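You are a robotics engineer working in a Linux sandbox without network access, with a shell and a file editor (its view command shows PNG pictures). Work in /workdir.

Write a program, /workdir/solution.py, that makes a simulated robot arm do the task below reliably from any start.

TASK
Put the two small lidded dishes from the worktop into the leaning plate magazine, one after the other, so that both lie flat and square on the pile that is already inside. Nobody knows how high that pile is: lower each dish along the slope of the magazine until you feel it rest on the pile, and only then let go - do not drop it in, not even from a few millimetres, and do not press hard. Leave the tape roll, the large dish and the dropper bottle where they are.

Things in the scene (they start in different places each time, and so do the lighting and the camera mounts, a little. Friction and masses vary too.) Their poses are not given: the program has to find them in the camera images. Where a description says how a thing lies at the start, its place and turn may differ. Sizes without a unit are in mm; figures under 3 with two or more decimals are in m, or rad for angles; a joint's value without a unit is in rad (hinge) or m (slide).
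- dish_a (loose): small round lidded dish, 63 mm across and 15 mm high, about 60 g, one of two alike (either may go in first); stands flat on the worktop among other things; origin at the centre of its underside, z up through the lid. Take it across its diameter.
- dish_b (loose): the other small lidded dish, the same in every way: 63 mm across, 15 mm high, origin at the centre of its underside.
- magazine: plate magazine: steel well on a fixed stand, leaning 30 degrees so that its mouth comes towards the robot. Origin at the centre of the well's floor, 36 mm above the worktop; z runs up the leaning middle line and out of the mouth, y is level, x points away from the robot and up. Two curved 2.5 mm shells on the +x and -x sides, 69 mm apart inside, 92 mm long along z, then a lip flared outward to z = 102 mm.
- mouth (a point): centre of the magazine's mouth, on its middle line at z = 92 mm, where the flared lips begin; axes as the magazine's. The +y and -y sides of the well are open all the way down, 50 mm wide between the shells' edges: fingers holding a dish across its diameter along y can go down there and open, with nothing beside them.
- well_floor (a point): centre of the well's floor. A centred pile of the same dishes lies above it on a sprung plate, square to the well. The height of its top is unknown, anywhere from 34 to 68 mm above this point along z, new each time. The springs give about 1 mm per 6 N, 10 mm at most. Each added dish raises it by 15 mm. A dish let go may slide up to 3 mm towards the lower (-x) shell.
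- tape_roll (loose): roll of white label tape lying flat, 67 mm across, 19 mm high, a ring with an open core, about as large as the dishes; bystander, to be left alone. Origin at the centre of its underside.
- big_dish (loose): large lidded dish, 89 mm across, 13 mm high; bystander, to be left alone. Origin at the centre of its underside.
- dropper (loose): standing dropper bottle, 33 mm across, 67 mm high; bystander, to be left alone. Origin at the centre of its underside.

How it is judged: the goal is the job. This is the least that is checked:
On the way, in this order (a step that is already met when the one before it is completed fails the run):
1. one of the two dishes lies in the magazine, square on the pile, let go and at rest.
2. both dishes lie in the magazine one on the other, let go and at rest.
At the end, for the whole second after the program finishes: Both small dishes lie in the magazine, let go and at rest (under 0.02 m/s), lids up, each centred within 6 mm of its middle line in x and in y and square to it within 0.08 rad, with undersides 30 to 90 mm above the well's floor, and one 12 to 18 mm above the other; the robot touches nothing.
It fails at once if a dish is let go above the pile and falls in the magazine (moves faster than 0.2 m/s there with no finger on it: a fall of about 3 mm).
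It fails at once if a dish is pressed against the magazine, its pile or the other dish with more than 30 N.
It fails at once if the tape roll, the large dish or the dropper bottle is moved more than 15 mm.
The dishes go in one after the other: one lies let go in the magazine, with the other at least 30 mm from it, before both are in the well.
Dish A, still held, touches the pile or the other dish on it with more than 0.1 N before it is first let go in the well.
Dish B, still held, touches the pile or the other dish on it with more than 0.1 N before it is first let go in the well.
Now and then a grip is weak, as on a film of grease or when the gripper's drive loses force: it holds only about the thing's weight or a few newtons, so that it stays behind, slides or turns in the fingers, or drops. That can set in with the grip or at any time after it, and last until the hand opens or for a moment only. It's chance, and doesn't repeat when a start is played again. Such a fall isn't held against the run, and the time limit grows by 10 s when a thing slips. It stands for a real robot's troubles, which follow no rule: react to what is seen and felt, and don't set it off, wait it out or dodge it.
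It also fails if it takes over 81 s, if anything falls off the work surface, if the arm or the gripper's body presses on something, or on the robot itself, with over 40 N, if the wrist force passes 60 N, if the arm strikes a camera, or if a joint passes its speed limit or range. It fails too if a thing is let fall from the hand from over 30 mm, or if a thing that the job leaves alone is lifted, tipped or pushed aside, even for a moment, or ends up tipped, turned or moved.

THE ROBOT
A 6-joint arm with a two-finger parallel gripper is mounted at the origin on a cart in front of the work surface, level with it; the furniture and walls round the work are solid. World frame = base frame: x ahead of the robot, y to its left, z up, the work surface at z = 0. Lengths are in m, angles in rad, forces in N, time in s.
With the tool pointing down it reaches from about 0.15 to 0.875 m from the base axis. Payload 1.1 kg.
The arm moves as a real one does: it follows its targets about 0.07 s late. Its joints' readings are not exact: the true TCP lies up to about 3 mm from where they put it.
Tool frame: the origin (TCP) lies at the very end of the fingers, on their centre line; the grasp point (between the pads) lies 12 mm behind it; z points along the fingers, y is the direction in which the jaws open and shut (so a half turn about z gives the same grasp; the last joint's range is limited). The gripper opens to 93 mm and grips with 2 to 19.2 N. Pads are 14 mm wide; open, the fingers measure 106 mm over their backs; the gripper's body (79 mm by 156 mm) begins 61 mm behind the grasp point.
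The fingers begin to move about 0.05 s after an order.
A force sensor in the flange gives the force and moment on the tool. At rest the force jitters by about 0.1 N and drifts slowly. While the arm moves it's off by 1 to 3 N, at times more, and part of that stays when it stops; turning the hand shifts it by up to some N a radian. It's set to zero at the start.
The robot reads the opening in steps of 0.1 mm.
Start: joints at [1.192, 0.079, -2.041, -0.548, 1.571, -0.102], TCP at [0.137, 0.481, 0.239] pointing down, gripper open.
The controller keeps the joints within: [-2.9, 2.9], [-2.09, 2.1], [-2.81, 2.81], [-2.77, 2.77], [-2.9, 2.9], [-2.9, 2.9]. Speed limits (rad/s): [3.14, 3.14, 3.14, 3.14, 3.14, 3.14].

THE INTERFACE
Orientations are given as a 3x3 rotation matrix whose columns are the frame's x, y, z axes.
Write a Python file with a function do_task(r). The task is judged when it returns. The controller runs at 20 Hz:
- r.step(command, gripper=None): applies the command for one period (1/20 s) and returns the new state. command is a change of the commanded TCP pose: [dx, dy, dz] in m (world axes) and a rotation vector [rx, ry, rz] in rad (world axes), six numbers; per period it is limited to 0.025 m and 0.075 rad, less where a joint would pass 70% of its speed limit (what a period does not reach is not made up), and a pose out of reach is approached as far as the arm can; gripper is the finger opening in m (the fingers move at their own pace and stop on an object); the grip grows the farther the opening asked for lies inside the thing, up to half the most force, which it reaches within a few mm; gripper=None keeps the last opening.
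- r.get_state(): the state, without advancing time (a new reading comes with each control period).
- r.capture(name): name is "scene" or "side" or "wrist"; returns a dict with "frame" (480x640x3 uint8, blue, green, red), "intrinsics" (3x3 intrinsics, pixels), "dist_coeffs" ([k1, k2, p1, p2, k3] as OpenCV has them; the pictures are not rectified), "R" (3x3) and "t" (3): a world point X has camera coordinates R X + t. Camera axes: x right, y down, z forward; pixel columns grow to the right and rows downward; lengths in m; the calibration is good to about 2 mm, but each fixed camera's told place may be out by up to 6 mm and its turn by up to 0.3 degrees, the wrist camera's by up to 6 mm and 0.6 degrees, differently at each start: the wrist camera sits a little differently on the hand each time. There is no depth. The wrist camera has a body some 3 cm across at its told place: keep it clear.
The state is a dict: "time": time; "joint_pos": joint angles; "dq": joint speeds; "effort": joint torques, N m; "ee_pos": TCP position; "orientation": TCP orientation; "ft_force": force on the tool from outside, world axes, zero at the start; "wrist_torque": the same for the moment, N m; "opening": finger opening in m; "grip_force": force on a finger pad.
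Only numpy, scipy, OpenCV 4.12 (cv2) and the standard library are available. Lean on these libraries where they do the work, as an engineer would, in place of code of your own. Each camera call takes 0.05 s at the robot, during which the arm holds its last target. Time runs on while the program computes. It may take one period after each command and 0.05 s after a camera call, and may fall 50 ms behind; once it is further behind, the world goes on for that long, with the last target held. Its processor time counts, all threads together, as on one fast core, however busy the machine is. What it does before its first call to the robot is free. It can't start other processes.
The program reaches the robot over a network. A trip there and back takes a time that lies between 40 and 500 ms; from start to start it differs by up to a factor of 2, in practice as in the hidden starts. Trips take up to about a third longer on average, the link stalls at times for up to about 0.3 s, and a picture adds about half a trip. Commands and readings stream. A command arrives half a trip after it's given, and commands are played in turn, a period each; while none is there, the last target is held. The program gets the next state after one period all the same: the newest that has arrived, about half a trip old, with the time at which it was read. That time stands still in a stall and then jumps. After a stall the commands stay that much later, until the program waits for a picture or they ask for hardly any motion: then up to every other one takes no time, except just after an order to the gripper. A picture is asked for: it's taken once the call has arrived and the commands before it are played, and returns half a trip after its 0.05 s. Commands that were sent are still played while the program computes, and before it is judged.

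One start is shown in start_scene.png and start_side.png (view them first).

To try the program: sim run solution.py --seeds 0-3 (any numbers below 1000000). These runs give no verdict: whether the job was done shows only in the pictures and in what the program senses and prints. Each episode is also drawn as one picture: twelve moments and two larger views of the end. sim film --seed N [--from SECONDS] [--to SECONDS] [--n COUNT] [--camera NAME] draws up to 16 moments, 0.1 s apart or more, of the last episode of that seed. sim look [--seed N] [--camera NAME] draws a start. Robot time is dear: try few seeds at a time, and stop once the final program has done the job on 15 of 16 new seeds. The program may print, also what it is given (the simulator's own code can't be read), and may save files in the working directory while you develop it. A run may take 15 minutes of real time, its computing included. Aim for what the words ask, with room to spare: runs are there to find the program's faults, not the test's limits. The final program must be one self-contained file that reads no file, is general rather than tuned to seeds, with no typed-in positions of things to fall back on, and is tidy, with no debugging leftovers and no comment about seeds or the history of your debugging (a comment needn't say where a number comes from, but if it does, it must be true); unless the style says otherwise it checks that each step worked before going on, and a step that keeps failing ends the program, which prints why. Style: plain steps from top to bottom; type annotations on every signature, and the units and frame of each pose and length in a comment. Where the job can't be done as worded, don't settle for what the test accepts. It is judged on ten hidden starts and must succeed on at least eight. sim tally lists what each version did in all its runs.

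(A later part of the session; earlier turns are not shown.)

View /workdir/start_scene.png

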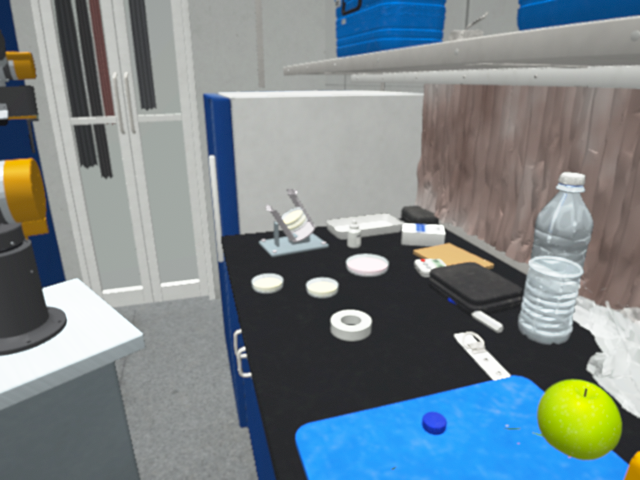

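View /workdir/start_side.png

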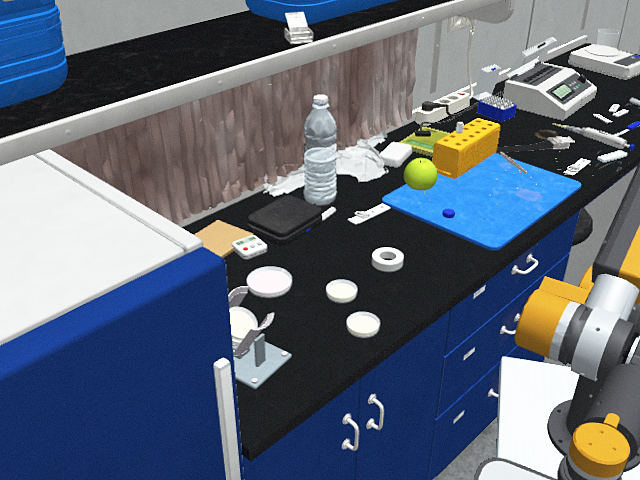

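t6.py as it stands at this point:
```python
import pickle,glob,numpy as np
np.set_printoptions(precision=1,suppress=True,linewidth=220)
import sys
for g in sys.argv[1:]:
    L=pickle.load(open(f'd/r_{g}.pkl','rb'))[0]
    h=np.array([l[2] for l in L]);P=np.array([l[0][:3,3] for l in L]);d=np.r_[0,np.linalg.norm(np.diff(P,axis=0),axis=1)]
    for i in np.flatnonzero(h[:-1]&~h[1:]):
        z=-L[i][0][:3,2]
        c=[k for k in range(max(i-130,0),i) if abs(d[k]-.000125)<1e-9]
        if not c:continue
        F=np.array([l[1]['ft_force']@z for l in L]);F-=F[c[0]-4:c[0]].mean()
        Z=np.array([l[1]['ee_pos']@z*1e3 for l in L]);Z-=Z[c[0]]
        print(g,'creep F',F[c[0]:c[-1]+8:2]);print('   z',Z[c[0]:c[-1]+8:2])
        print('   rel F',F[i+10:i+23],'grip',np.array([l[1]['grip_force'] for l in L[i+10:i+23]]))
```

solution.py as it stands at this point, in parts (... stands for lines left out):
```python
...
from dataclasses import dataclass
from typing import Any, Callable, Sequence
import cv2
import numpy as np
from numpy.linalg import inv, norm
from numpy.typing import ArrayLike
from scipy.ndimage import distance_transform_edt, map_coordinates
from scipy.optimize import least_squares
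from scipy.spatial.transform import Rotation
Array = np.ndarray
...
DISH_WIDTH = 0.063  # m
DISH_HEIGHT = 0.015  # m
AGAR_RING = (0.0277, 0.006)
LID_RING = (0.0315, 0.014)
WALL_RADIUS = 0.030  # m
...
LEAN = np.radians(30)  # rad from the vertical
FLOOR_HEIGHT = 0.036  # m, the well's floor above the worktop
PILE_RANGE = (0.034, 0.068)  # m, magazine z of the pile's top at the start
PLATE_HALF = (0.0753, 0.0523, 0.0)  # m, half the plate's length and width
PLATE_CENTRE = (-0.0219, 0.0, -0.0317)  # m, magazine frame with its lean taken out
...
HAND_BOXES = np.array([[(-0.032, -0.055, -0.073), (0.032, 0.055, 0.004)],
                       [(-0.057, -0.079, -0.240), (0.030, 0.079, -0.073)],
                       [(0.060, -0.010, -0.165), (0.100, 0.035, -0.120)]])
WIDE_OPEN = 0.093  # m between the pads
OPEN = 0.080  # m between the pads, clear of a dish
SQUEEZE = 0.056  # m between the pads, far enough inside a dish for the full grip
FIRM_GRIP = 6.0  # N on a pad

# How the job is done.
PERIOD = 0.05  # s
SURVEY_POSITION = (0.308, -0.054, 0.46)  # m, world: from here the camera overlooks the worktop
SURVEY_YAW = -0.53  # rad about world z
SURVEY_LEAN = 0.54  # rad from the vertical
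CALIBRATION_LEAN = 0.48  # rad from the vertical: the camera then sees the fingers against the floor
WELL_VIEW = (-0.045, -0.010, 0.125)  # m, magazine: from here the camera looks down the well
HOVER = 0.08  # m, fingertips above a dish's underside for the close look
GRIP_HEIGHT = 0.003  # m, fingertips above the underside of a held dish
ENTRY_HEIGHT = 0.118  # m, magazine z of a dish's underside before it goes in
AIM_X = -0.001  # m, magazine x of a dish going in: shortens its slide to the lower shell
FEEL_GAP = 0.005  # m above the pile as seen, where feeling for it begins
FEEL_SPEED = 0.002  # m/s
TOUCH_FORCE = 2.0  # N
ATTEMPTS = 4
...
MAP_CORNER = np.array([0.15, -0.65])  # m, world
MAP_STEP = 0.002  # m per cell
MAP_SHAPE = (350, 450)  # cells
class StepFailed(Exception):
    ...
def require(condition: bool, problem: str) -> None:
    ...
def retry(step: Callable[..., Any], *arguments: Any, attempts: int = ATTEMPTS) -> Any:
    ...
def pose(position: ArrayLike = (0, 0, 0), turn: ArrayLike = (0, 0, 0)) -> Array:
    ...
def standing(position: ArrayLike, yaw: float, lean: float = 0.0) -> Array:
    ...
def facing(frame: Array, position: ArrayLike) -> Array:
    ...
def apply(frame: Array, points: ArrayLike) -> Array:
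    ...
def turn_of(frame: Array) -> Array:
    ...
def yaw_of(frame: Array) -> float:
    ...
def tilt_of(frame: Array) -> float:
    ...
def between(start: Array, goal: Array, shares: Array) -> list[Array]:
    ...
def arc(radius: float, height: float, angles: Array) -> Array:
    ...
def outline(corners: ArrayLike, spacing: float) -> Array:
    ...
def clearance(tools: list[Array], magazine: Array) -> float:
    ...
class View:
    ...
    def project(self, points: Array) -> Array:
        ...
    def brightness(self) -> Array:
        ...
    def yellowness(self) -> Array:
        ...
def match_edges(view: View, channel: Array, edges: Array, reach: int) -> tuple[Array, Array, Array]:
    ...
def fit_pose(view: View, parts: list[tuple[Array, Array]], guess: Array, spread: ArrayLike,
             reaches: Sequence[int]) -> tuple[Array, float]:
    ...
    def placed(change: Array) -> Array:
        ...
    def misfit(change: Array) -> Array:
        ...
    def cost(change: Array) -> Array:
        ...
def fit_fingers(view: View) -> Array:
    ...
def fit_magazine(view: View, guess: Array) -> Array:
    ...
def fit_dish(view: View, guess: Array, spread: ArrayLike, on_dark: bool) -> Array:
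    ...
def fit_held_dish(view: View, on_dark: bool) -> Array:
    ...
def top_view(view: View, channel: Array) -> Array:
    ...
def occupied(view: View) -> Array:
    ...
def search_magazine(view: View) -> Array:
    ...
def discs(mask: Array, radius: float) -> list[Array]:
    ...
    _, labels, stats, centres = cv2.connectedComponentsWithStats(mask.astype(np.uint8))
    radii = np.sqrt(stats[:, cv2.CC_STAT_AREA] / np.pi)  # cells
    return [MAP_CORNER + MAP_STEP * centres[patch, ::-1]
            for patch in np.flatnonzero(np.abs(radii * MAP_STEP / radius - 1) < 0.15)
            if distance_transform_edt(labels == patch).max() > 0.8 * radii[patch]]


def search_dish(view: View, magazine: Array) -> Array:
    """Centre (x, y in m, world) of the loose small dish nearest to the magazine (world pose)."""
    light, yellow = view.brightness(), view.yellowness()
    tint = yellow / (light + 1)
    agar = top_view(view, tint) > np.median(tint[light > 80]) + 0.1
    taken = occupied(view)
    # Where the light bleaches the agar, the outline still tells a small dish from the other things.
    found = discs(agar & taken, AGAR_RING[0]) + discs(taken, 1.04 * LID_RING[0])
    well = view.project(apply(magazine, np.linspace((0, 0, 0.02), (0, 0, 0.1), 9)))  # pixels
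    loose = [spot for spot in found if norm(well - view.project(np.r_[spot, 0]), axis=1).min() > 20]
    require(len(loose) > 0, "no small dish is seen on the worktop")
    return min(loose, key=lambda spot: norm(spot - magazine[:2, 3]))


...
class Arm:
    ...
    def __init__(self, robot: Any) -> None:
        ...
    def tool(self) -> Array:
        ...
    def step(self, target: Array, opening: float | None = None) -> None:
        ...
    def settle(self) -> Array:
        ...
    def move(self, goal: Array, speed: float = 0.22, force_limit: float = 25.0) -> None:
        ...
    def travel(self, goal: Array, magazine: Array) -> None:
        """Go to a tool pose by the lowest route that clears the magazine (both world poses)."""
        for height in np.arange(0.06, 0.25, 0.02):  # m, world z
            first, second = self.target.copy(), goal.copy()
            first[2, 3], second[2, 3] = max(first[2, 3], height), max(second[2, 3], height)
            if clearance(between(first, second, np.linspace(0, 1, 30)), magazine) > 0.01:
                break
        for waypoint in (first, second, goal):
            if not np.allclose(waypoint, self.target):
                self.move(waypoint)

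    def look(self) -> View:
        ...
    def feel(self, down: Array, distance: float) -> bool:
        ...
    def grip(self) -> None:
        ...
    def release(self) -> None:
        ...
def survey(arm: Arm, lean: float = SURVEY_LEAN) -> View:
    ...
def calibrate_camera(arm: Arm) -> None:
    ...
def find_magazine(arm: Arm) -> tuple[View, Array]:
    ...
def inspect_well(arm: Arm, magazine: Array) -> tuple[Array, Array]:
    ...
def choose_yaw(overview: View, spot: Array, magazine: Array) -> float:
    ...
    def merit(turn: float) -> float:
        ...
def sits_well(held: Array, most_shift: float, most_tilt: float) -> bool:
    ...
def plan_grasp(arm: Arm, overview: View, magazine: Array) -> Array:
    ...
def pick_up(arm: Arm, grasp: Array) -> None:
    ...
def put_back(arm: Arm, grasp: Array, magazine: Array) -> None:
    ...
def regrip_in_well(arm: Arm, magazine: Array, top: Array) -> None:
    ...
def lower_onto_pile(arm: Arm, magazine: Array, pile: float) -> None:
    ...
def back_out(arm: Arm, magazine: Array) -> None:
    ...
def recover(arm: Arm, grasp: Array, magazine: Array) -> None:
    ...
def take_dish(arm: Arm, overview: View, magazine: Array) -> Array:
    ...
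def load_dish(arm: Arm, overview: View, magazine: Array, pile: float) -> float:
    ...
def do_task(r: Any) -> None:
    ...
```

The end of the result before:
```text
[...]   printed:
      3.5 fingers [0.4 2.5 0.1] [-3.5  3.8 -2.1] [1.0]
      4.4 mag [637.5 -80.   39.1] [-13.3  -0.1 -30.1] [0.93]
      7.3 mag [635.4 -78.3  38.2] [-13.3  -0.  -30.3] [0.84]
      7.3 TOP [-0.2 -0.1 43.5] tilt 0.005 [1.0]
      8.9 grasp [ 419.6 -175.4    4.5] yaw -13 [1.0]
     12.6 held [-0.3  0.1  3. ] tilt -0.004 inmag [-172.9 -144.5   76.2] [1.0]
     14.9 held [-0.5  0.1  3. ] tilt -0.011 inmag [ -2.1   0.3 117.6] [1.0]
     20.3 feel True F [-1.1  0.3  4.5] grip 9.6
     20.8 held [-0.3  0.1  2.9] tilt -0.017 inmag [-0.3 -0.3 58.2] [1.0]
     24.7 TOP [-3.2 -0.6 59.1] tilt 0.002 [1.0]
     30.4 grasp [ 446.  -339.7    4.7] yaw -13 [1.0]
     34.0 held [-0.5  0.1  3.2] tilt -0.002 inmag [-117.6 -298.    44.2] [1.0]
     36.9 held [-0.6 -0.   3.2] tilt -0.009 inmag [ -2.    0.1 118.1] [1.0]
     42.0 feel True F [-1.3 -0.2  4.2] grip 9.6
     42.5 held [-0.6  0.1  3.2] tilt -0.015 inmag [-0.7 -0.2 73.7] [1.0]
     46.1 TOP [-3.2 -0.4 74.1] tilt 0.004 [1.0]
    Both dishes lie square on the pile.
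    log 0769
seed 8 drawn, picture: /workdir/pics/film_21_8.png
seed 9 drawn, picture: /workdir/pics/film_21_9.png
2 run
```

```bash
cd /workdir; sed -i 's/.000125/.0001/; s/i+10:i+23/i+4:i+26:2/g' t6.py; python3 t6.py 88b5 0769 | grep rel; sim run solution.py --seeds 100-103
```

```text
   rel F [2.8 2.9 3.1 3.2 3.2 3.3 1.4 0.9 0.6 1.  0.8] grip [9.6 9.4 7.4 5.  3.1 1.1 0.  0.  0.  0.  0. ]
   rel F [ 5.4  5.3  5.7  5.8  5.1  2.4  0.1 -0.   0.1 -0.   0. ] grip [9.6 9.3 7.7 5.3 2.7 1.  0.  0.  0.  0.  0. ]
   rel F [5.5 5.5 5.6 5.7 5.8 5.1 2.3 0.5 0.7 0.4 0.5] grip [9.6 9.6 9.4 7.4 5.  2.8 0.9 0.  0.  0.  0. ]
   rel F [5.  5.2 5.1 5.1 4.8 3.5 0.6 0.7 0.5 0.6 0.5] grip [9.6 9.6 7.7 5.4 3.3 1.4 0.  0.  0.  0.  0. ]
seed 100: ran (49.41 s, 0.35 s of it while the program computed)
  peaks (forces smoothed over 0.04 s; joint_speed as a share of its limit): {'wrist_N': 5.01, 'joint_speed': 0.4}
  printed:
    Both dishes lie square on the pile.
seed 101: ran (51.75 s, 0.31 s of it while the program computed)
  peaks (forces smoothed over 0.04 s; joint_speed as a share of its limit): {'wrist_N': 4.81, 'joint_speed': 0.44}
  printed:
    Both dishes lie square on the pile.
seed 102: ran (51.42 s, 0.39 s of it while the program computed)
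  peaks (forces smoothed over 0.04 s; joint_speed as a share of its limit): {'wrist_N': 5.07, 'joint_speed': 0.43}
  printed:
    Both dishes lie square on the pile.
seed 103: ran (47.58 s, 0.37 s of it while the program computed)
  peaks (forces smoothed over 0.04 s; joint_speed as a share of its limit): {'wrist_N': 5.85, 'joint_speed': 0.53}
  printed:
    Both dishes lie square on the pile.
seed 100 drawn, picture: /workdir/pics/film_25_100.png
seed 101 drawn, picture: /workdir/pics/film_25_101.png
seed 102 drawn, picture: /workdir/pics/film_25_102.png
seed 103 drawn, picture: /workdir/pics/film_25_103.png
4 run
```

```bash
cd /workdir; sim run solution.py --seeds 104-109
```

```text
seed 104: ran (51.7 s, 0.44 s of it while the program computed)
  peaks (forces smoothed over 0.04 s; joint_speed as a share of its limit): {'wrist_N': 5.35, 'joint_speed': 0.42}
  printed:
    Both dishes lie square on the pile.
seed 105: ran (50.41 s, 0.33 s of it while the program computed)
  peaks (forces smoothed over 0.04 s; joint_speed as a share of its limit): {'wrist_N': 5.39, 'joint_speed': 0.52}
  printed:
    Both dishes lie square on the pile.
seed 106: ran (48.0 s, 0.31 s of it while the program computed)
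  peaks (forces smoothed over 0.04 s; joint_speed as a share of its limit): {'wrist_N': 6.12, 'joint_speed': 0.46}
  printed:
    Both dishes lie square on the pile.
seed 107: ran (47.66 s, 0.34 s of it while the program computed)
  peaks (forces smoothed over 0.04 s; joint_speed as a share of its limit): {'wrist_N': 4.31, 'joint_speed': 0.5}
  printed:
    Both dishes lie square on the pile.
seed 108: ran (52.13 s, 0.33 s of it while the program computed)
  peaks (forces smoothed over 0.04 s; joint_speed as a share of its limit): {'wrist_N': 7.08, 'joint_speed': 0.42}
  printed:
    Both dishes lie square on the pile.
seed 109: ran (48.13 s, 0.36 s of it while the program computed)
  peaks (forces smoothed over 0.04 s; joint_speed as a share of its limit): {'wrist_N': 5.06, 'joint_speed': 0.53}
  printed:
    Both dishes lie square on the pile.
seed 104 drawn, picture: /workdir/pics/film_31_104.png
seed 105 drawn, picture: /workdir/pics/film_31_105.png
seed 106 drawn, picture: /workdir/pics/film_31_106.png
seed 107 drawn, picture: /workdir/pics/film_31_107.png
seed 108 drawn, picture: /workdir/pics/film_31_108.png
seed 109 drawn, picture: /workdir/pics/film_31_109.png
6 run
```

```bash
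cd /workdir; sim run solution.py --seeds 110-115; sim tally; python3 -c "
import cv2,glob,numpy as np
o=[]
for s in range(100,116):
    f=cv2.imread(glob.glob(f'pics/film_*_{s}.png')[0])
    a=cv2.resize(f[80:175,90:210],(285,225),interpolation=2);b=cv2.resize(f[530:625,990:1110],(285,225),interpolation=2)
    o.append(np.hstack([a,b,cv2.resize(f[675:,:600],(300,225),interpolation=3)]))
cv2.imwrite('m.png',np.vstack([np.hstack(o[i:i+2]) for i in range(0,16,2)]))"
```

View /workdir/m.png

```text
seed 110: ran (53.8 s, 0.34 s of it while the program computed)
  peaks (forces smoothed over 0.04 s; joint_speed as a share of its limit): {'wrist_N': 7.2, 'joint_speed': 0.46}
  printed:
    Both dishes lie square on the pile.
seed 111: ran (49.73 s, 0.44 s of it while the program computed)
  peaks (forces smoothed over 0.04 s; joint_speed as a share of its limit): {'wrist_N': 4.79, 'joint_speed': 0.48}
  printed:
    Both dishes lie square on the pile.
seed 112: ran (52.05 s, 0.42 s of it while the program computed)
  peaks (forces smoothed over 0.04 s; joint_speed as a share of its limit): {'wrist_N': 5.81, 'joint_speed': 0.41}
  printed:
    Both dishes lie square on the pile.
seed 113: stopped at 8.75 s: the arm or the gripper's body pressed on something with over 40 N (gripper body/arm wrist3 on cold_unit_c0) (8.75 s, 0.35 s of it while the program computed)
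  peaks (forces smoothed over 0.04 s; joint_speed as a share of its limit): {'wrist_N': 44.68, 'joint_speed': 0.45}
seed 114: ran (54.13 s, 0.37 s of it while the program computed)
  peaks (forces smoothed over 0.04 s; joint_speed as a share of its limit): {'wrist_N': 6.22, 'joint_speed': 0.51}
  printed:
    Trying again: the grip is weak
    Both dishes lie square on the pile.
seed 115: ran (50.78 s, 0.37 s of it while the program computed)
  peaks (forces smoothed over 0.04 s; joint_speed as a share of its limit): {'wrist_N': 5.4, 'joint_speed': 0.51}
  printed:
    Both dishes lie square on the pile.
seed 110 drawn, picture: /workdir/pics/film_37_110.png
seed 111 drawn, picture: /workdir/pics/film_37_111.png
seed 112 drawn, picture: /workdir/pics/film_37_112.png
seed 113 drawn, picture: /workdir/pics/film_37_113.png
seed 114 drawn, picture: /workdir/pics/film_37_114.png
seed 115 drawn, picture: /workdir/pics/film_37_115.png
6 run
version 1, p0.py: 1 runs, on seeds 0; peak wrist force 0 N, highest fall 0 mm, largest shift of a thing to be left alone 0 mm
version 2, p1.py: 1 runs, on seeds 0; peak wrist force 1 N, highest fall 0 mm, largest shift of a thing to be left alone 0 mm
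version 3, p2.py: 5 runs, on seeds 8,12,14,16-17; peak wrist force 2 N, highest fall 0 mm, largest shift of a thing to be left alone 0 mm
version 4, p3.py: 1 runs, on seeds 14; peak wrist force 13 N, highest fall 0 mm, largest shift of a thing to be left alone 0 mm
version 5, dev.py: 2 runs, on seeds 12,16; peak wrist force 2 N, highest fall 0 mm, largest shift of a thing to be left alone 0 mm
version 6, dev.py: 2 runs, on seeds 12,16; peak wrist force 6 N, highest fall 0 mm, largest shift of a thing to be left alone 0 mm
version 7, dev.py: 4 runs, on seeds 5-7,13; peak wrist force 7 N, highest fall 0 mm, largest shift of a thing to be left alone 0 mm
version 8, i1.py: 1 runs, on seeds 5; peak wrist force 6 N, highest fall 114 mm, largest shift of a thing to be left alone 0 mm
version 9, i2.py: 1 runs, on seeds 2; peak wrist force 7 N, highest fall 13 mm, largest shift of a thing to be left alone 0 mm
version 10, i3.py: 1 runs, on seeds 3; peak wrist force 6 N, highest fall 0 mm, largest shift of a thing to be left alone 0 mm
version 11, dev.py: 2 runs, on seeds 8-9; peak wrist force 5 N, highest fall 0 mm, largest shift of a thing to be left alone 0 mm
version 12, solution.py as it stands: 16 runs, on seeds 100-115; peak wrist force 45 N, highest fall 0 mm, largest shift of a thing to be left alone 0 mm
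```

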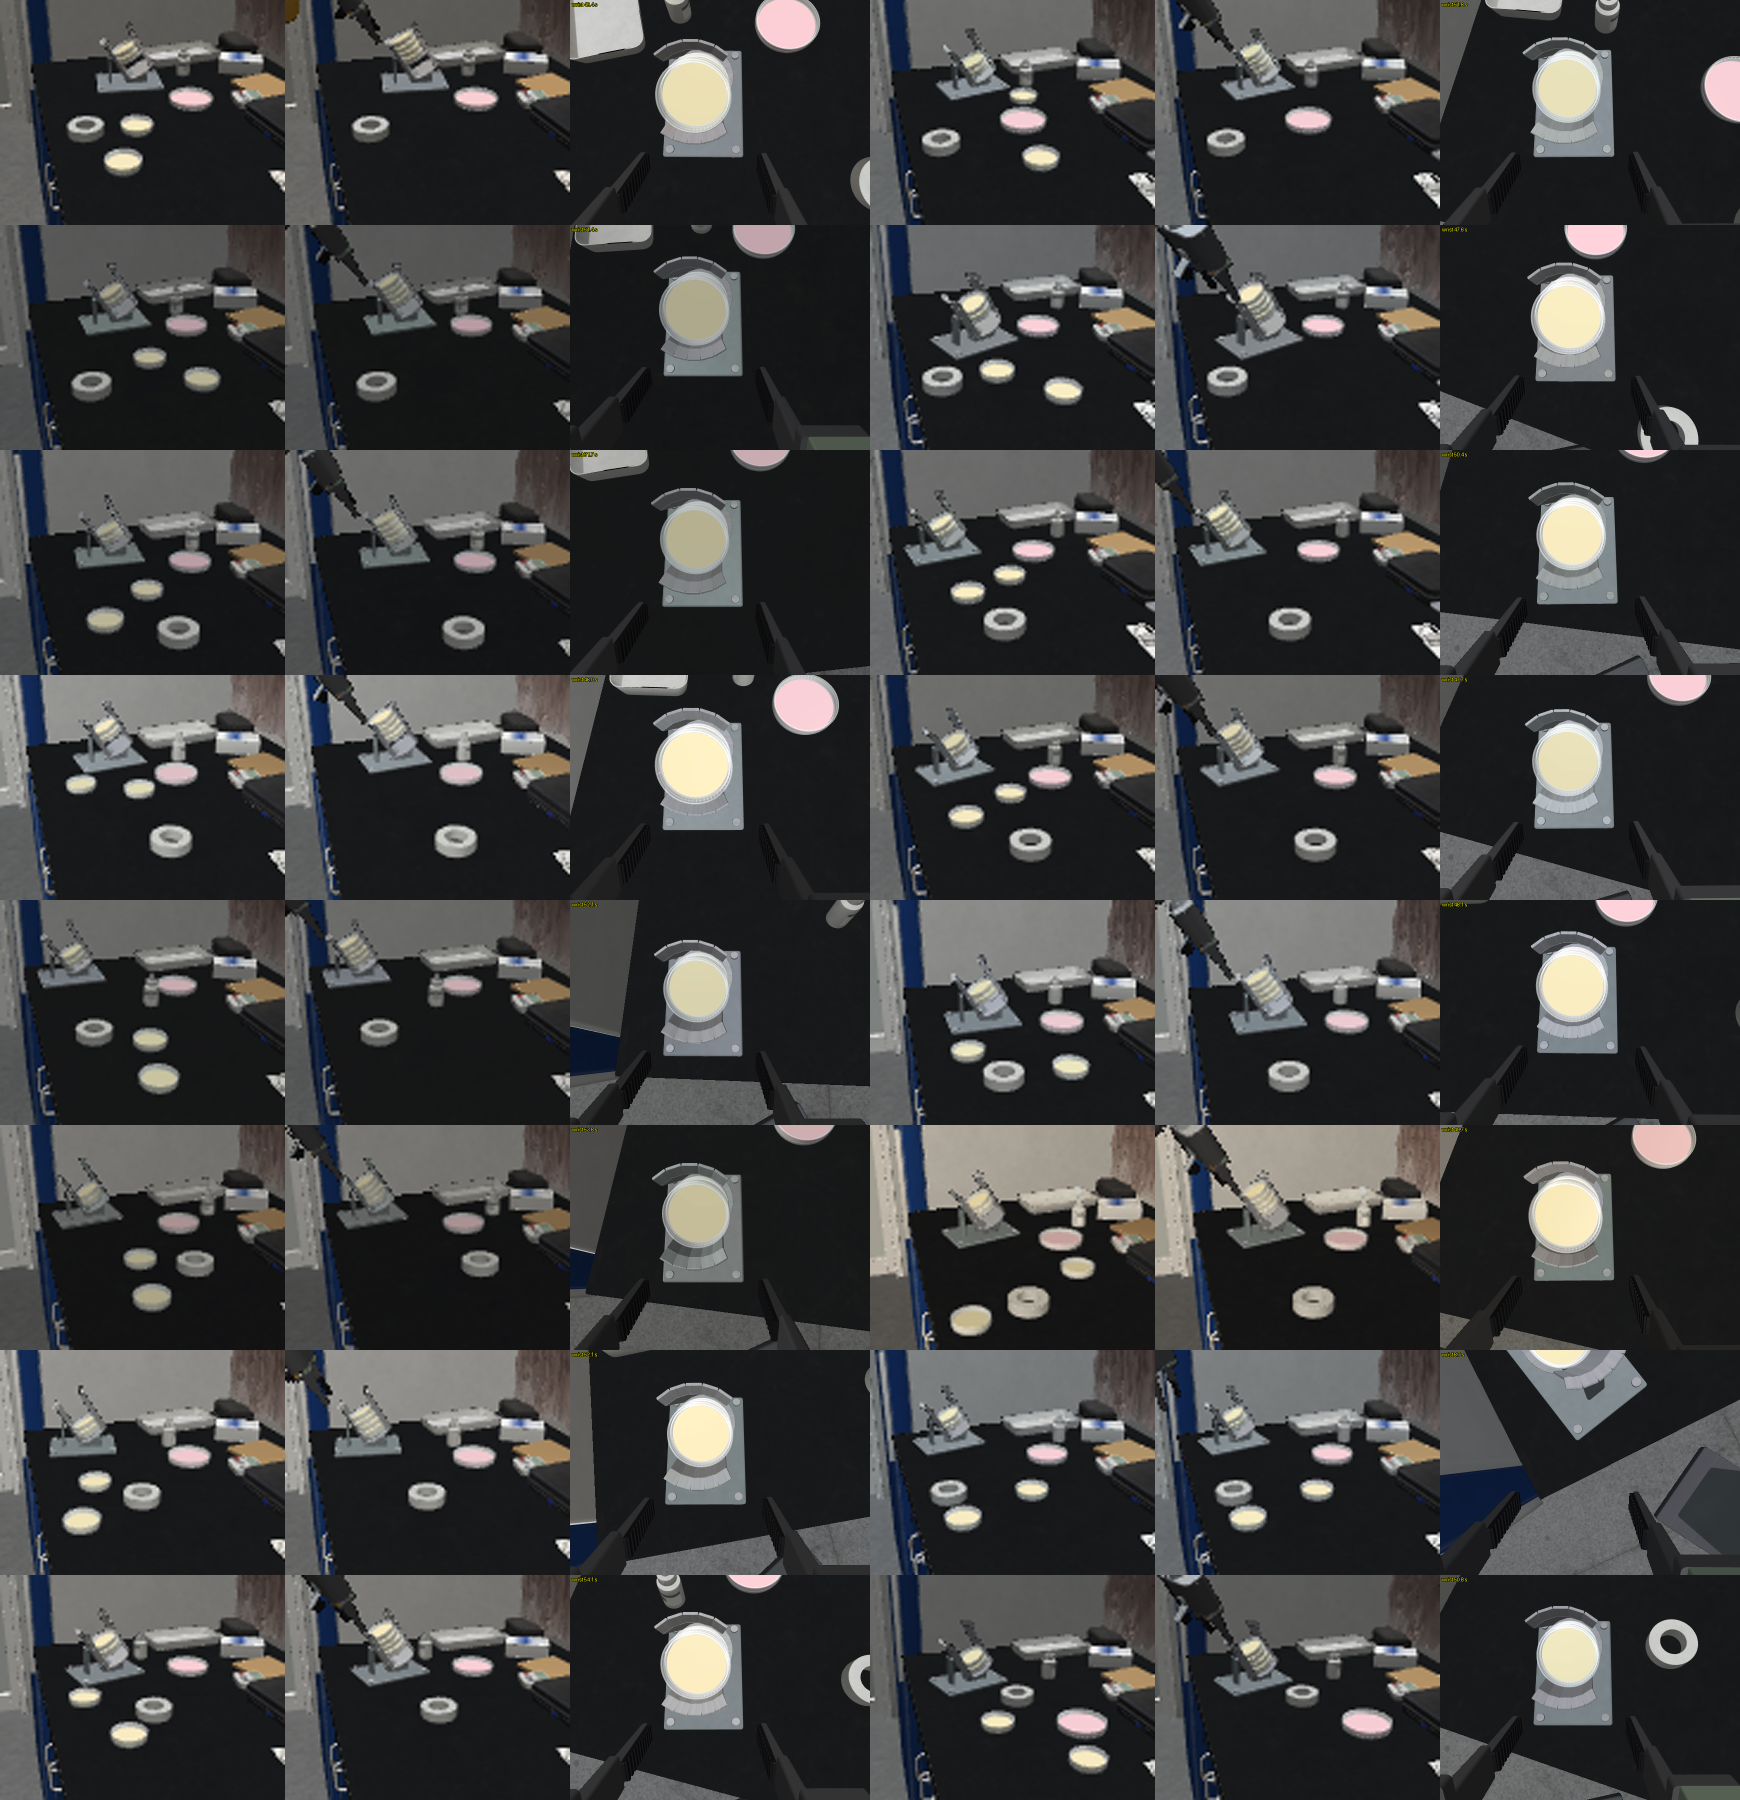

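```bash
cd /workdir; p=$(sim film --seed 113 --from 3.4 --to 8.7 --n 12 --camera wrist | grep -o '/workdir.*png' | tail -1); cp $p m.png; echo $p; grep -n -i 'seed\|debug\|open(\|pickle' solution.py; python3 - <<'E'
import ast
t=ast.parse(open('/workdir/solution.py').read())
print('unannotated:',[f.name for f in ast.walk(t) if isinstance(f,ast.FunctionDef) and (f.returns is None or any(a.annotation is None and a.arg!='self' for a in f.args.args))])
E
```

View /workdir/m.png

```text
/workdir/pics/part_0_113.png
unannotated: []
```

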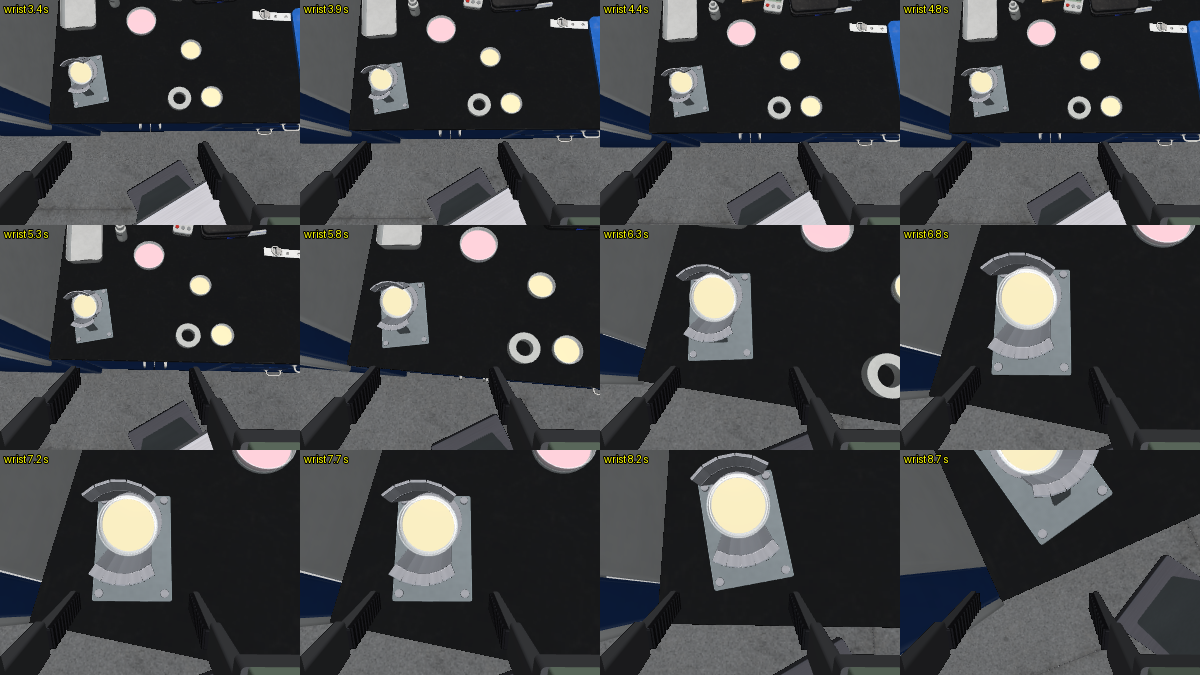

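```bash
cd /workdir; cat > t7.py <<'E'
from solution import *
import pickle,glob,copy
B=inv(standing((0,0,0),SURVEY_YAW));uv=lambda p:apply(B,[*p,0])[:2].round(2).tolist()
n=bad=0
for g in sorted(glob.glob('d/r_*')):
    V=[View(**c) for c in pickle.load(open(g,'rb'))[1][1:]]
    for v0 in V:
        if v0.tool[2,3]<.4:continue
        for gain in (.6,.65,.7,.75,.8,.85,.9,1,1.15,1.4):
            v=copy.copy(v0);v.image=np.clip(v0.image*float(gain),0,255).astype('u1')
            light=v.brightness();tint=v.yellowness()/(light+1);t=occupied(v)
            a=[uv(p) for p in discs((top_view(v,tint)>np.median(tint[light>80])+.1)&t,AGAR_RING[0])];b=[uv(p) for p in discs(t,1.04*LID_RING[0])]
            off=lambda l:[p for p in l if p[0]<.37 or p[0]>.7 or p[1]>.39];n+=1
            if off(a) or off(b):bad+=1;print(g,gain,'colour',off(a),'outline',off(b))
        print(g,'threshold %.0f floor %.0f wall %.0f'%(1.5*np.percentile(v0.brightness(),25)+40,np.median(v0.brightness()[320:350,20:80]),np.median(v0.brightness()[100:180,10:70]))) if v0 is V[0] else 0
print(bad,n)
E
python3 t7.py
```

```text
d/r_008a.pkl threshold 105 floor 131 wall 121
d/r_065b.pkl 0.6 colour [] outline [[0.3, 0.43]]
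d/r_065b.pkl 0.65 colour [] outline [[0.3, 0.43]]
d/r_065b.pkl 0.7 colour [] outline [[0.3, 0.43]]
d/r_065b.pkl 0.75 colour [] outline [[0.3, 0.43]]
d/r_065b.pkl 0.8 colour [] outline [[0.3, 0.43]]
d/r_065b.pkl threshold 97 floor 136 wall 118
d/r_06e4.pkl threshold 108 floor 135 wall 109
d/r_0769.pkl threshold 112 floor 136 wall 108
d/r_1c70.pkl threshold 97 floor 136 wall 118
d/r_692d.pkl threshold 99 floor 131 wall 94
d/r_76d0.pkl threshold 100 floor 124 wall 116
d/r_7e84.pkl threshold 97 floor 136 wall 109
d/r_88b5.pkl threshold 97 floor 129 wall 106
d/r_bc4c.pkl threshold 96 floor 135 wall 110
d/r_e4cf.pkl threshold 95 floor 133 wall 110
d/r_e627.pkl threshold 97 floor 136 wall 115
d/r_f888.pkl threshold 110 floor 135 wall 110
5 270
```

```bash
cd /workdir; cp solution.py d/old.py; python3 - <<'E'
s=open('solution.py').read()
def rep(a,b):
    global s
    assert s.count(a)==1,a
    s=s.replace(a,b)
rep("SURVEY_YAW = -0.53  # rad about world z\n","")
s=s.replace("SURVEY_YAW","BENCH_YAW")
rep("# How the job is done.\n",'''# The furniture. The bench frame is the world, turned so that x runs square to the front edge.
BENCH_YAW = -0.53  # rad about world z
# Lowest and highest x, y (m, bench frame) of the worktop, as far as the hand has room over it.
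WORK_AREA = np.array([(0.36, -0.35), (0.70, 0.30)])

# How the job is done.
''')
rep("GRIP_HEIGHT = 0.003","TRAVEL_HEIGHT = 0.09  # m, least world z of the fingertips: a held dish then clears the dropper\nGRIP_HEIGHT = 0.003")
rep("np.arange(0.06, 0.25, 0.02)","np.arange(TRAVEL_HEIGHT, 0.26, 0.02)")
rep('''def search_dish(''','''def in_work_area(spot: Array) -> bool:
    """Whether a spot (x, y in m, world) is on the worktop, with room for the hand over it."""
    on_bench = apply(pose(turn=(0, 0, -BENCH_YAW)), (*spot, 0))[:2]  # m, bench frame
    return bool(np.all((WORK_AREA[0] < on_bench) & (on_bench < WORK_AREA[1])))


def search_dish(''')
rep('''    loose = [spot for spot in found if norm(''','''    loose = [spot for spot in filter(in_work_area, found)
             if norm(''')
rep('"no small dish is seen on the worktop"','"no small dish is seen within reach on the worktop"')
open('solution.py','w').write(s)
E
cat > t8.py <<'E'
from solution import *
import pickle,glob,copy,sys
sys.path.append('d');import old
n=o=w=0
for g in sorted(glob.glob('d/r_*')):
    for v0 in [View(**c) for c in pickle.load(open(g,'rb'))[1][1:]]:
        if v0.tool[2,3]<.4:continue
        M=fit_magazine(v0,search_magazine(v0));ref=old.search_dish(v0,M)
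        for gain in (.6,.7,.8,1,1.4):
            v=copy.copy(v0);v.image=np.clip(v0.image*float(gain),0,255).astype('u1');n+=1
            o+=norm(old.search_dish(v,M)-ref)>.005;w+=norm(search_dish(v,M)-ref)>.005
print('cases',n,'wrong before',o,'wrong now',w)
E
python3 t8.py; sim run solution.py --seeds 113
```

```text
cases 135 wrong before 3 wrong now 0
seed 113: ran (50.11 s, 0.36 s of it while the program computed)
  peaks (forces smoothed over 0.04 s; joint_speed as a share of its limit): {'wrist_N': 4.76, 'joint_speed': 0.44}
  printed:
    Both dishes lie square on the pile.
seed 113 drawn, picture: /workdir/pics/film_38_113.png
1 run
```

```bash
cd /workdir; sim run solution.py --seeds 200-207 | grep -v drawn
```

```text
seed 200: ran (48.78 s, 0.33 s of it while the program computed)
  peaks (forces smoothed over 0.04 s; joint_speed as a share of its limit): {'wrist_N': 5.26, 'joint_speed': 0.48}
  printed:
    Both dishes lie square on the pile.
seed 201: ran (49.94 s, 0.32 s of it while the program computed)
  peaks (forces smoothed over 0.04 s; joint_speed as a share of its limit): {'wrist_N': 5.13, 'joint_speed': 0.44}
  printed:
    Both dishes lie square on the pile.
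seed 202: ran (48.95 s, 0.34 s of it while the program computed)
  peaks (forces smoothed over 0.04 s; joint_speed as a share of its limit): {'wrist_N': 5.19, 'joint_speed': 0.54}
  printed:
    Both dishes lie square on the pile.
seed 203: ran (55.13 s, 0.32 s of it while the program computed)
  peaks (forces smoothed over 0.04 s; joint_speed as a share of its limit): {'wrist_N': 5.16, 'joint_speed': 0.48}
  printed:
    Trying again: the dish slipped out of the fingers
    Both dishes lie square on the pile.
seed 204: ran (54.46 s, 0.34 s of it while the program computed)
  peaks (forces smoothed over 0.04 s; joint_speed as a share of its limit): {'wrist_N': 4.93, 'joint_speed': 0.39}
  printed:
    Trying again: the grip is weak
    Both dishes lie square on the pile.
seed 205: ran (49.8 s, 0.35 s of it while the program computed)
  peaks (forces smoothed over 0.04 s; joint_speed as a share of its limit): {'wrist_N': 5.18, 'joint_speed': 0.46}
  printed:
    Both dishes lie square on the pile.
seed 206: ran (47.64 s, 0.31 s of it while the program computed)
  peaks (forces smoothed over 0.04 s; joint_speed as a share of its limit): {'wrist_N': 5.61, 'joint_speed': 0.41}
  printed:
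    Both dishes lie square on the pile.
seed 207: ran (50.98 s, 0.37 s of it while the program computed)
  peaks (forces smoothed over 0.04 s; joint_speed as a share of its limit): {'wrist_N': 5.21, 'joint_speed': 0.44}
  printed:
    Both dishes lie square on the pile.
8 run
```

```bash
cd /workdir; sim run solution.py --seeds 208-215 | grep -v drawn; sim tally | tail -2; python3 -c "
import cv2,glob,numpy as np
o=[]
for s in range(200,216):
    f=cv2.imread(glob.glob(f'pics/film_*_{s}.png')[0])
    a=cv2.resize(f[80:175,90:210],(285,225),interpolation=2);b=cv2.resize(f[530:625,990:1110],(285,225),interpolation=2)
    o.append(np.hstack([a,b,cv2.resize(f[675:,:600],(300,225),interpolation=3)]))
cv2.imwrite('m.png',np.vstack([np.hstack(o[i:i+2]) for i in range(0,16,2)]))"
```

View /workdir/m.png

```text
seed 208: ran (47.92 s, 0.31 s of it while the program computed)
  peaks (forces smoothed over 0.04 s; joint_speed as a share of its limit): {'wrist_N': 5.34, 'joint_speed': 0.56}
  printed:
    Both dishes lie square on the pile.
seed 209: ran (60.57 s, 0.33 s of it while the program computed)
  peaks (forces smoothed over 0.04 s; joint_speed as a share of its limit): {'wrist_N': 5.59, 'joint_speed': 0.38}
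  printed:
    Trying again: the grip is weak
    Both dishes lie square on the pile.
seed 210: ran (50.83 s, 0.33 s of it while the program computed)
  peaks (forces smoothed over 0.04 s; joint_speed as a share of its limit): {'wrist_N': 4.61, 'joint_speed': 0.43}
  printed:
    Both dishes lie square on the pile.
seed 211: ran (50.98 s, 0.4 s of it while the program computed)
  peaks (forces smoothed over 0.04 s; joint_speed as a share of its limit): {'wrist_N': 5.08, 'joint_speed': 0.54}
  printed:
    Both dishes lie square on the pile.
seed 212: ran (47.27 s, 0.38 s of it while the program computed)
  peaks (forces smoothed over 0.04 s; joint_speed as a share of its limit): {'wrist_N': 5.14, 'joint_speed': 0.49}
  printed:
    Both dishes lie square on the pile.
seed 213: ran (53.54 s, 0.47 s of it while the program computed)
  peaks (forces smoothed over 0.04 s; joint_speed as a share of its limit): {'wrist_N': 5.61, 'joint_speed': 0.42}
  printed:
    Both dishes lie square on the pile.
seed 214: ran (52.68 s, 0.48 s of it while the program computed)
  peaks (forces smoothed over 0.04 s; joint_speed as a share of its limit): {'wrist_N': 6.47, 'joint_speed': 0.53}
  printed:
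    Both dishes lie square on the pile.
seed 215: ran (47.51 s, 0.49 s of it while the program computed)
  peaks (forces smoothed over 0.04 s; joint_speed as a share of its limit): {'wrist_N': 5.09, 'joint_speed': 0.5}
  printed:
    Both dishes lie square on the pile.
8 run
version 12, solution.py: 16 runs, on seeds 100-115; peak wrist force 45 N, highest fall 0 mm, largest shift of a thing to be left alone 0 mm
version 13, solution.py as it stands: 17 runs, on seeds 113,200-215; peak wrist force 6 N, highest fall 0 mm, largest shift of a thing to be left alone 0 mm
```

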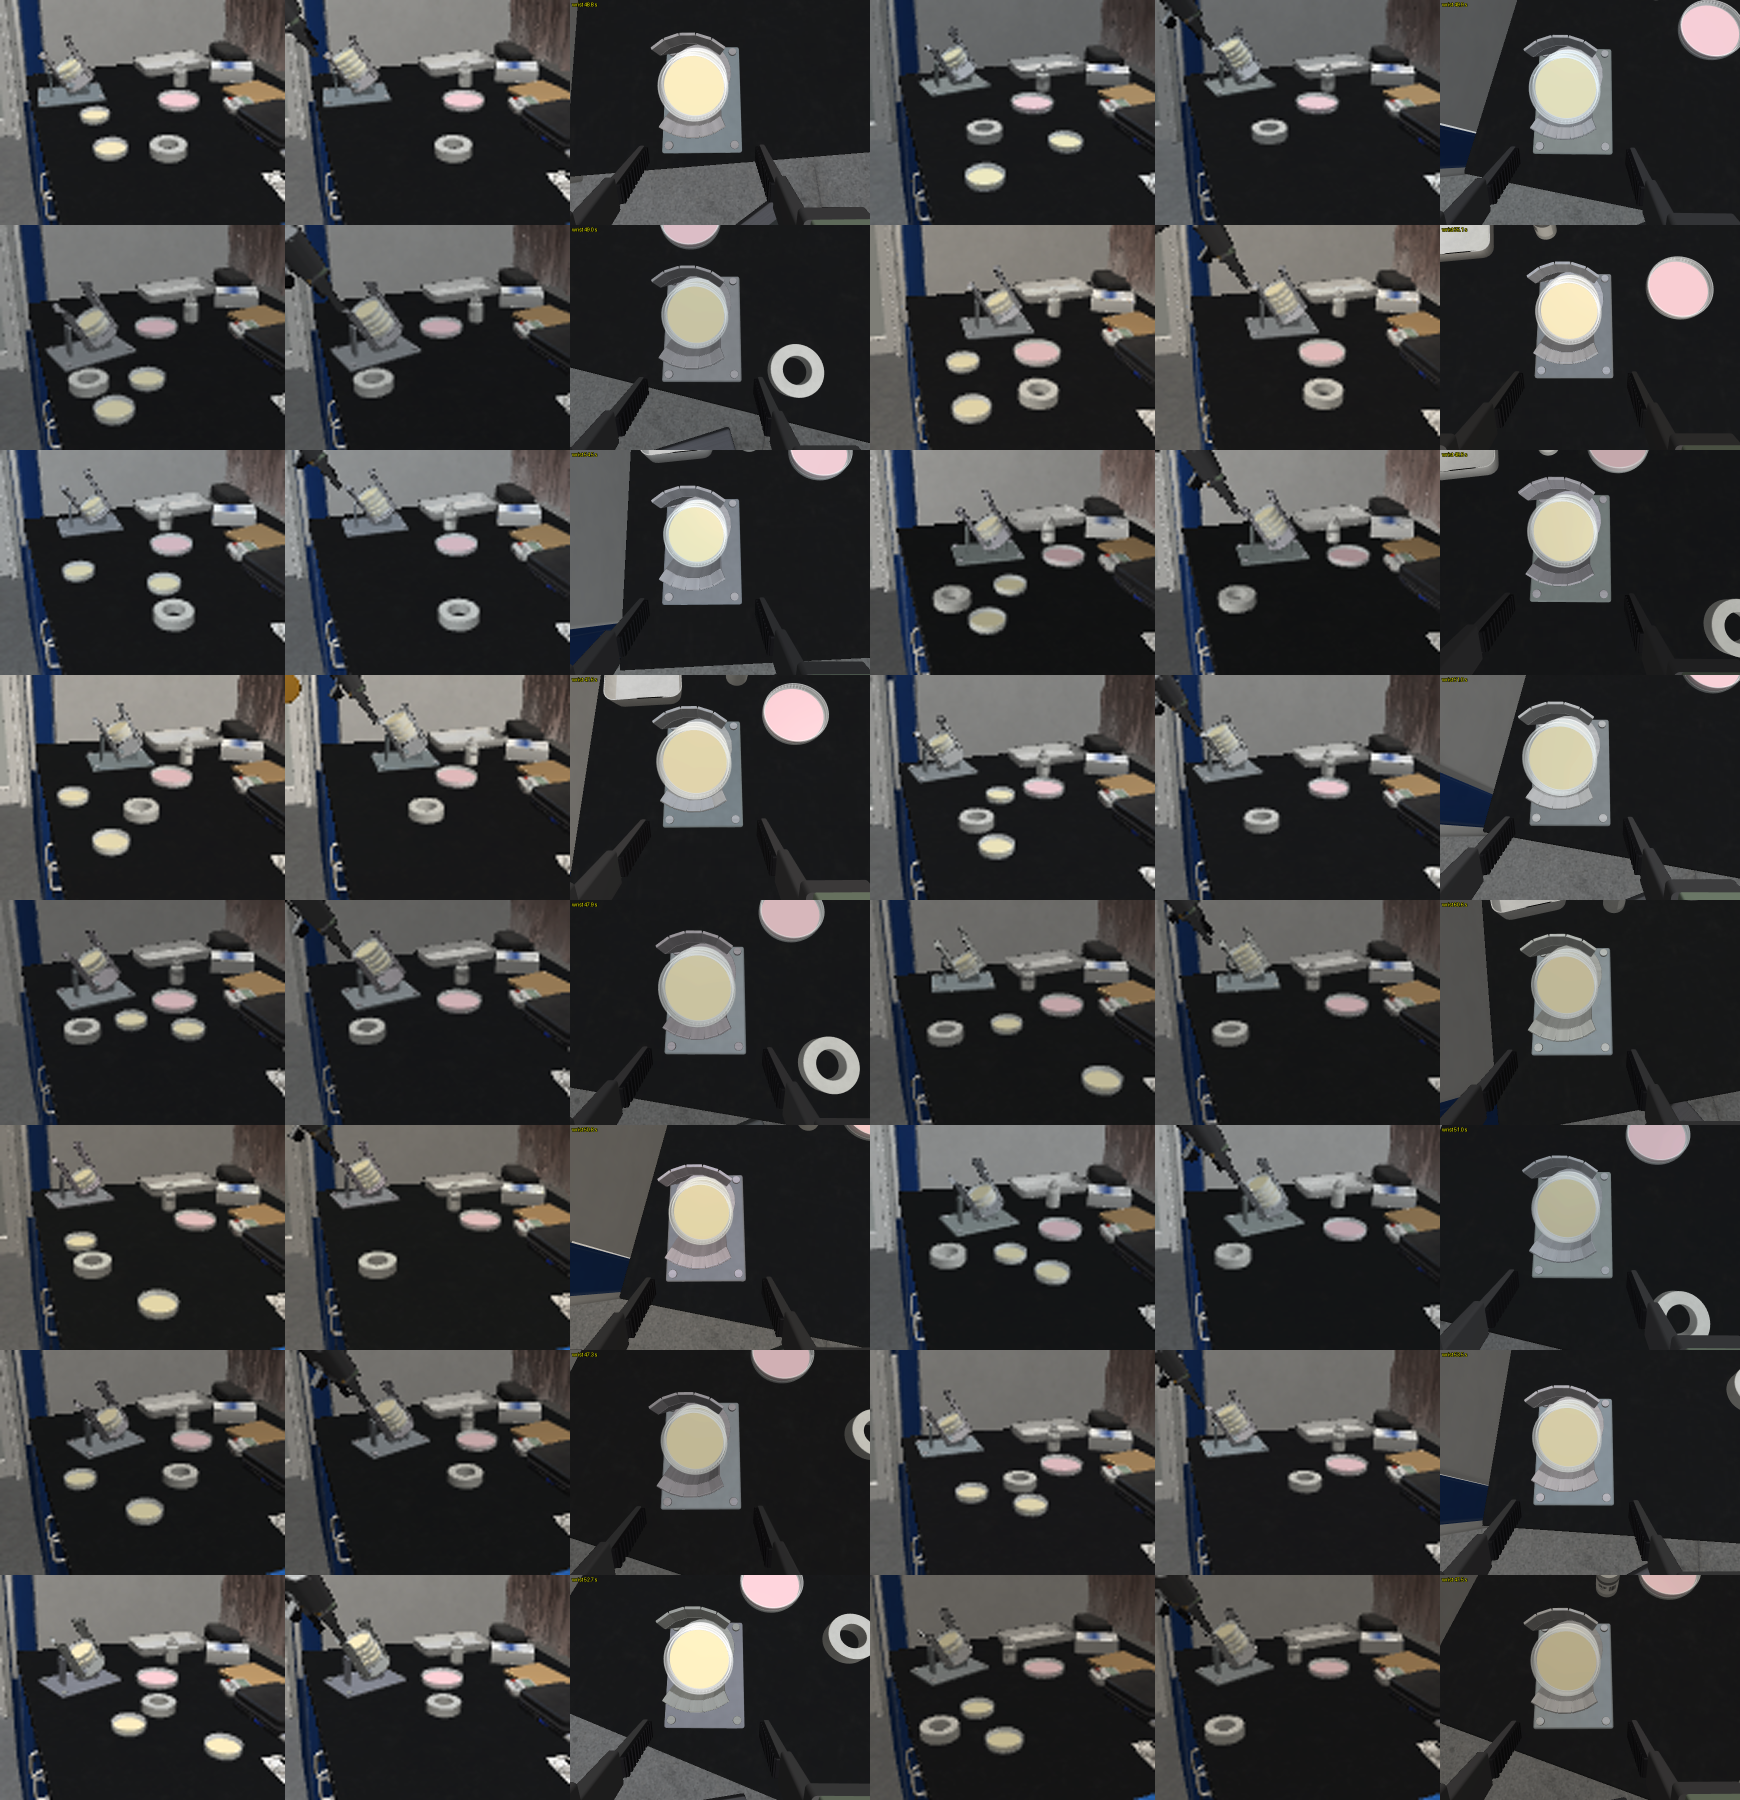

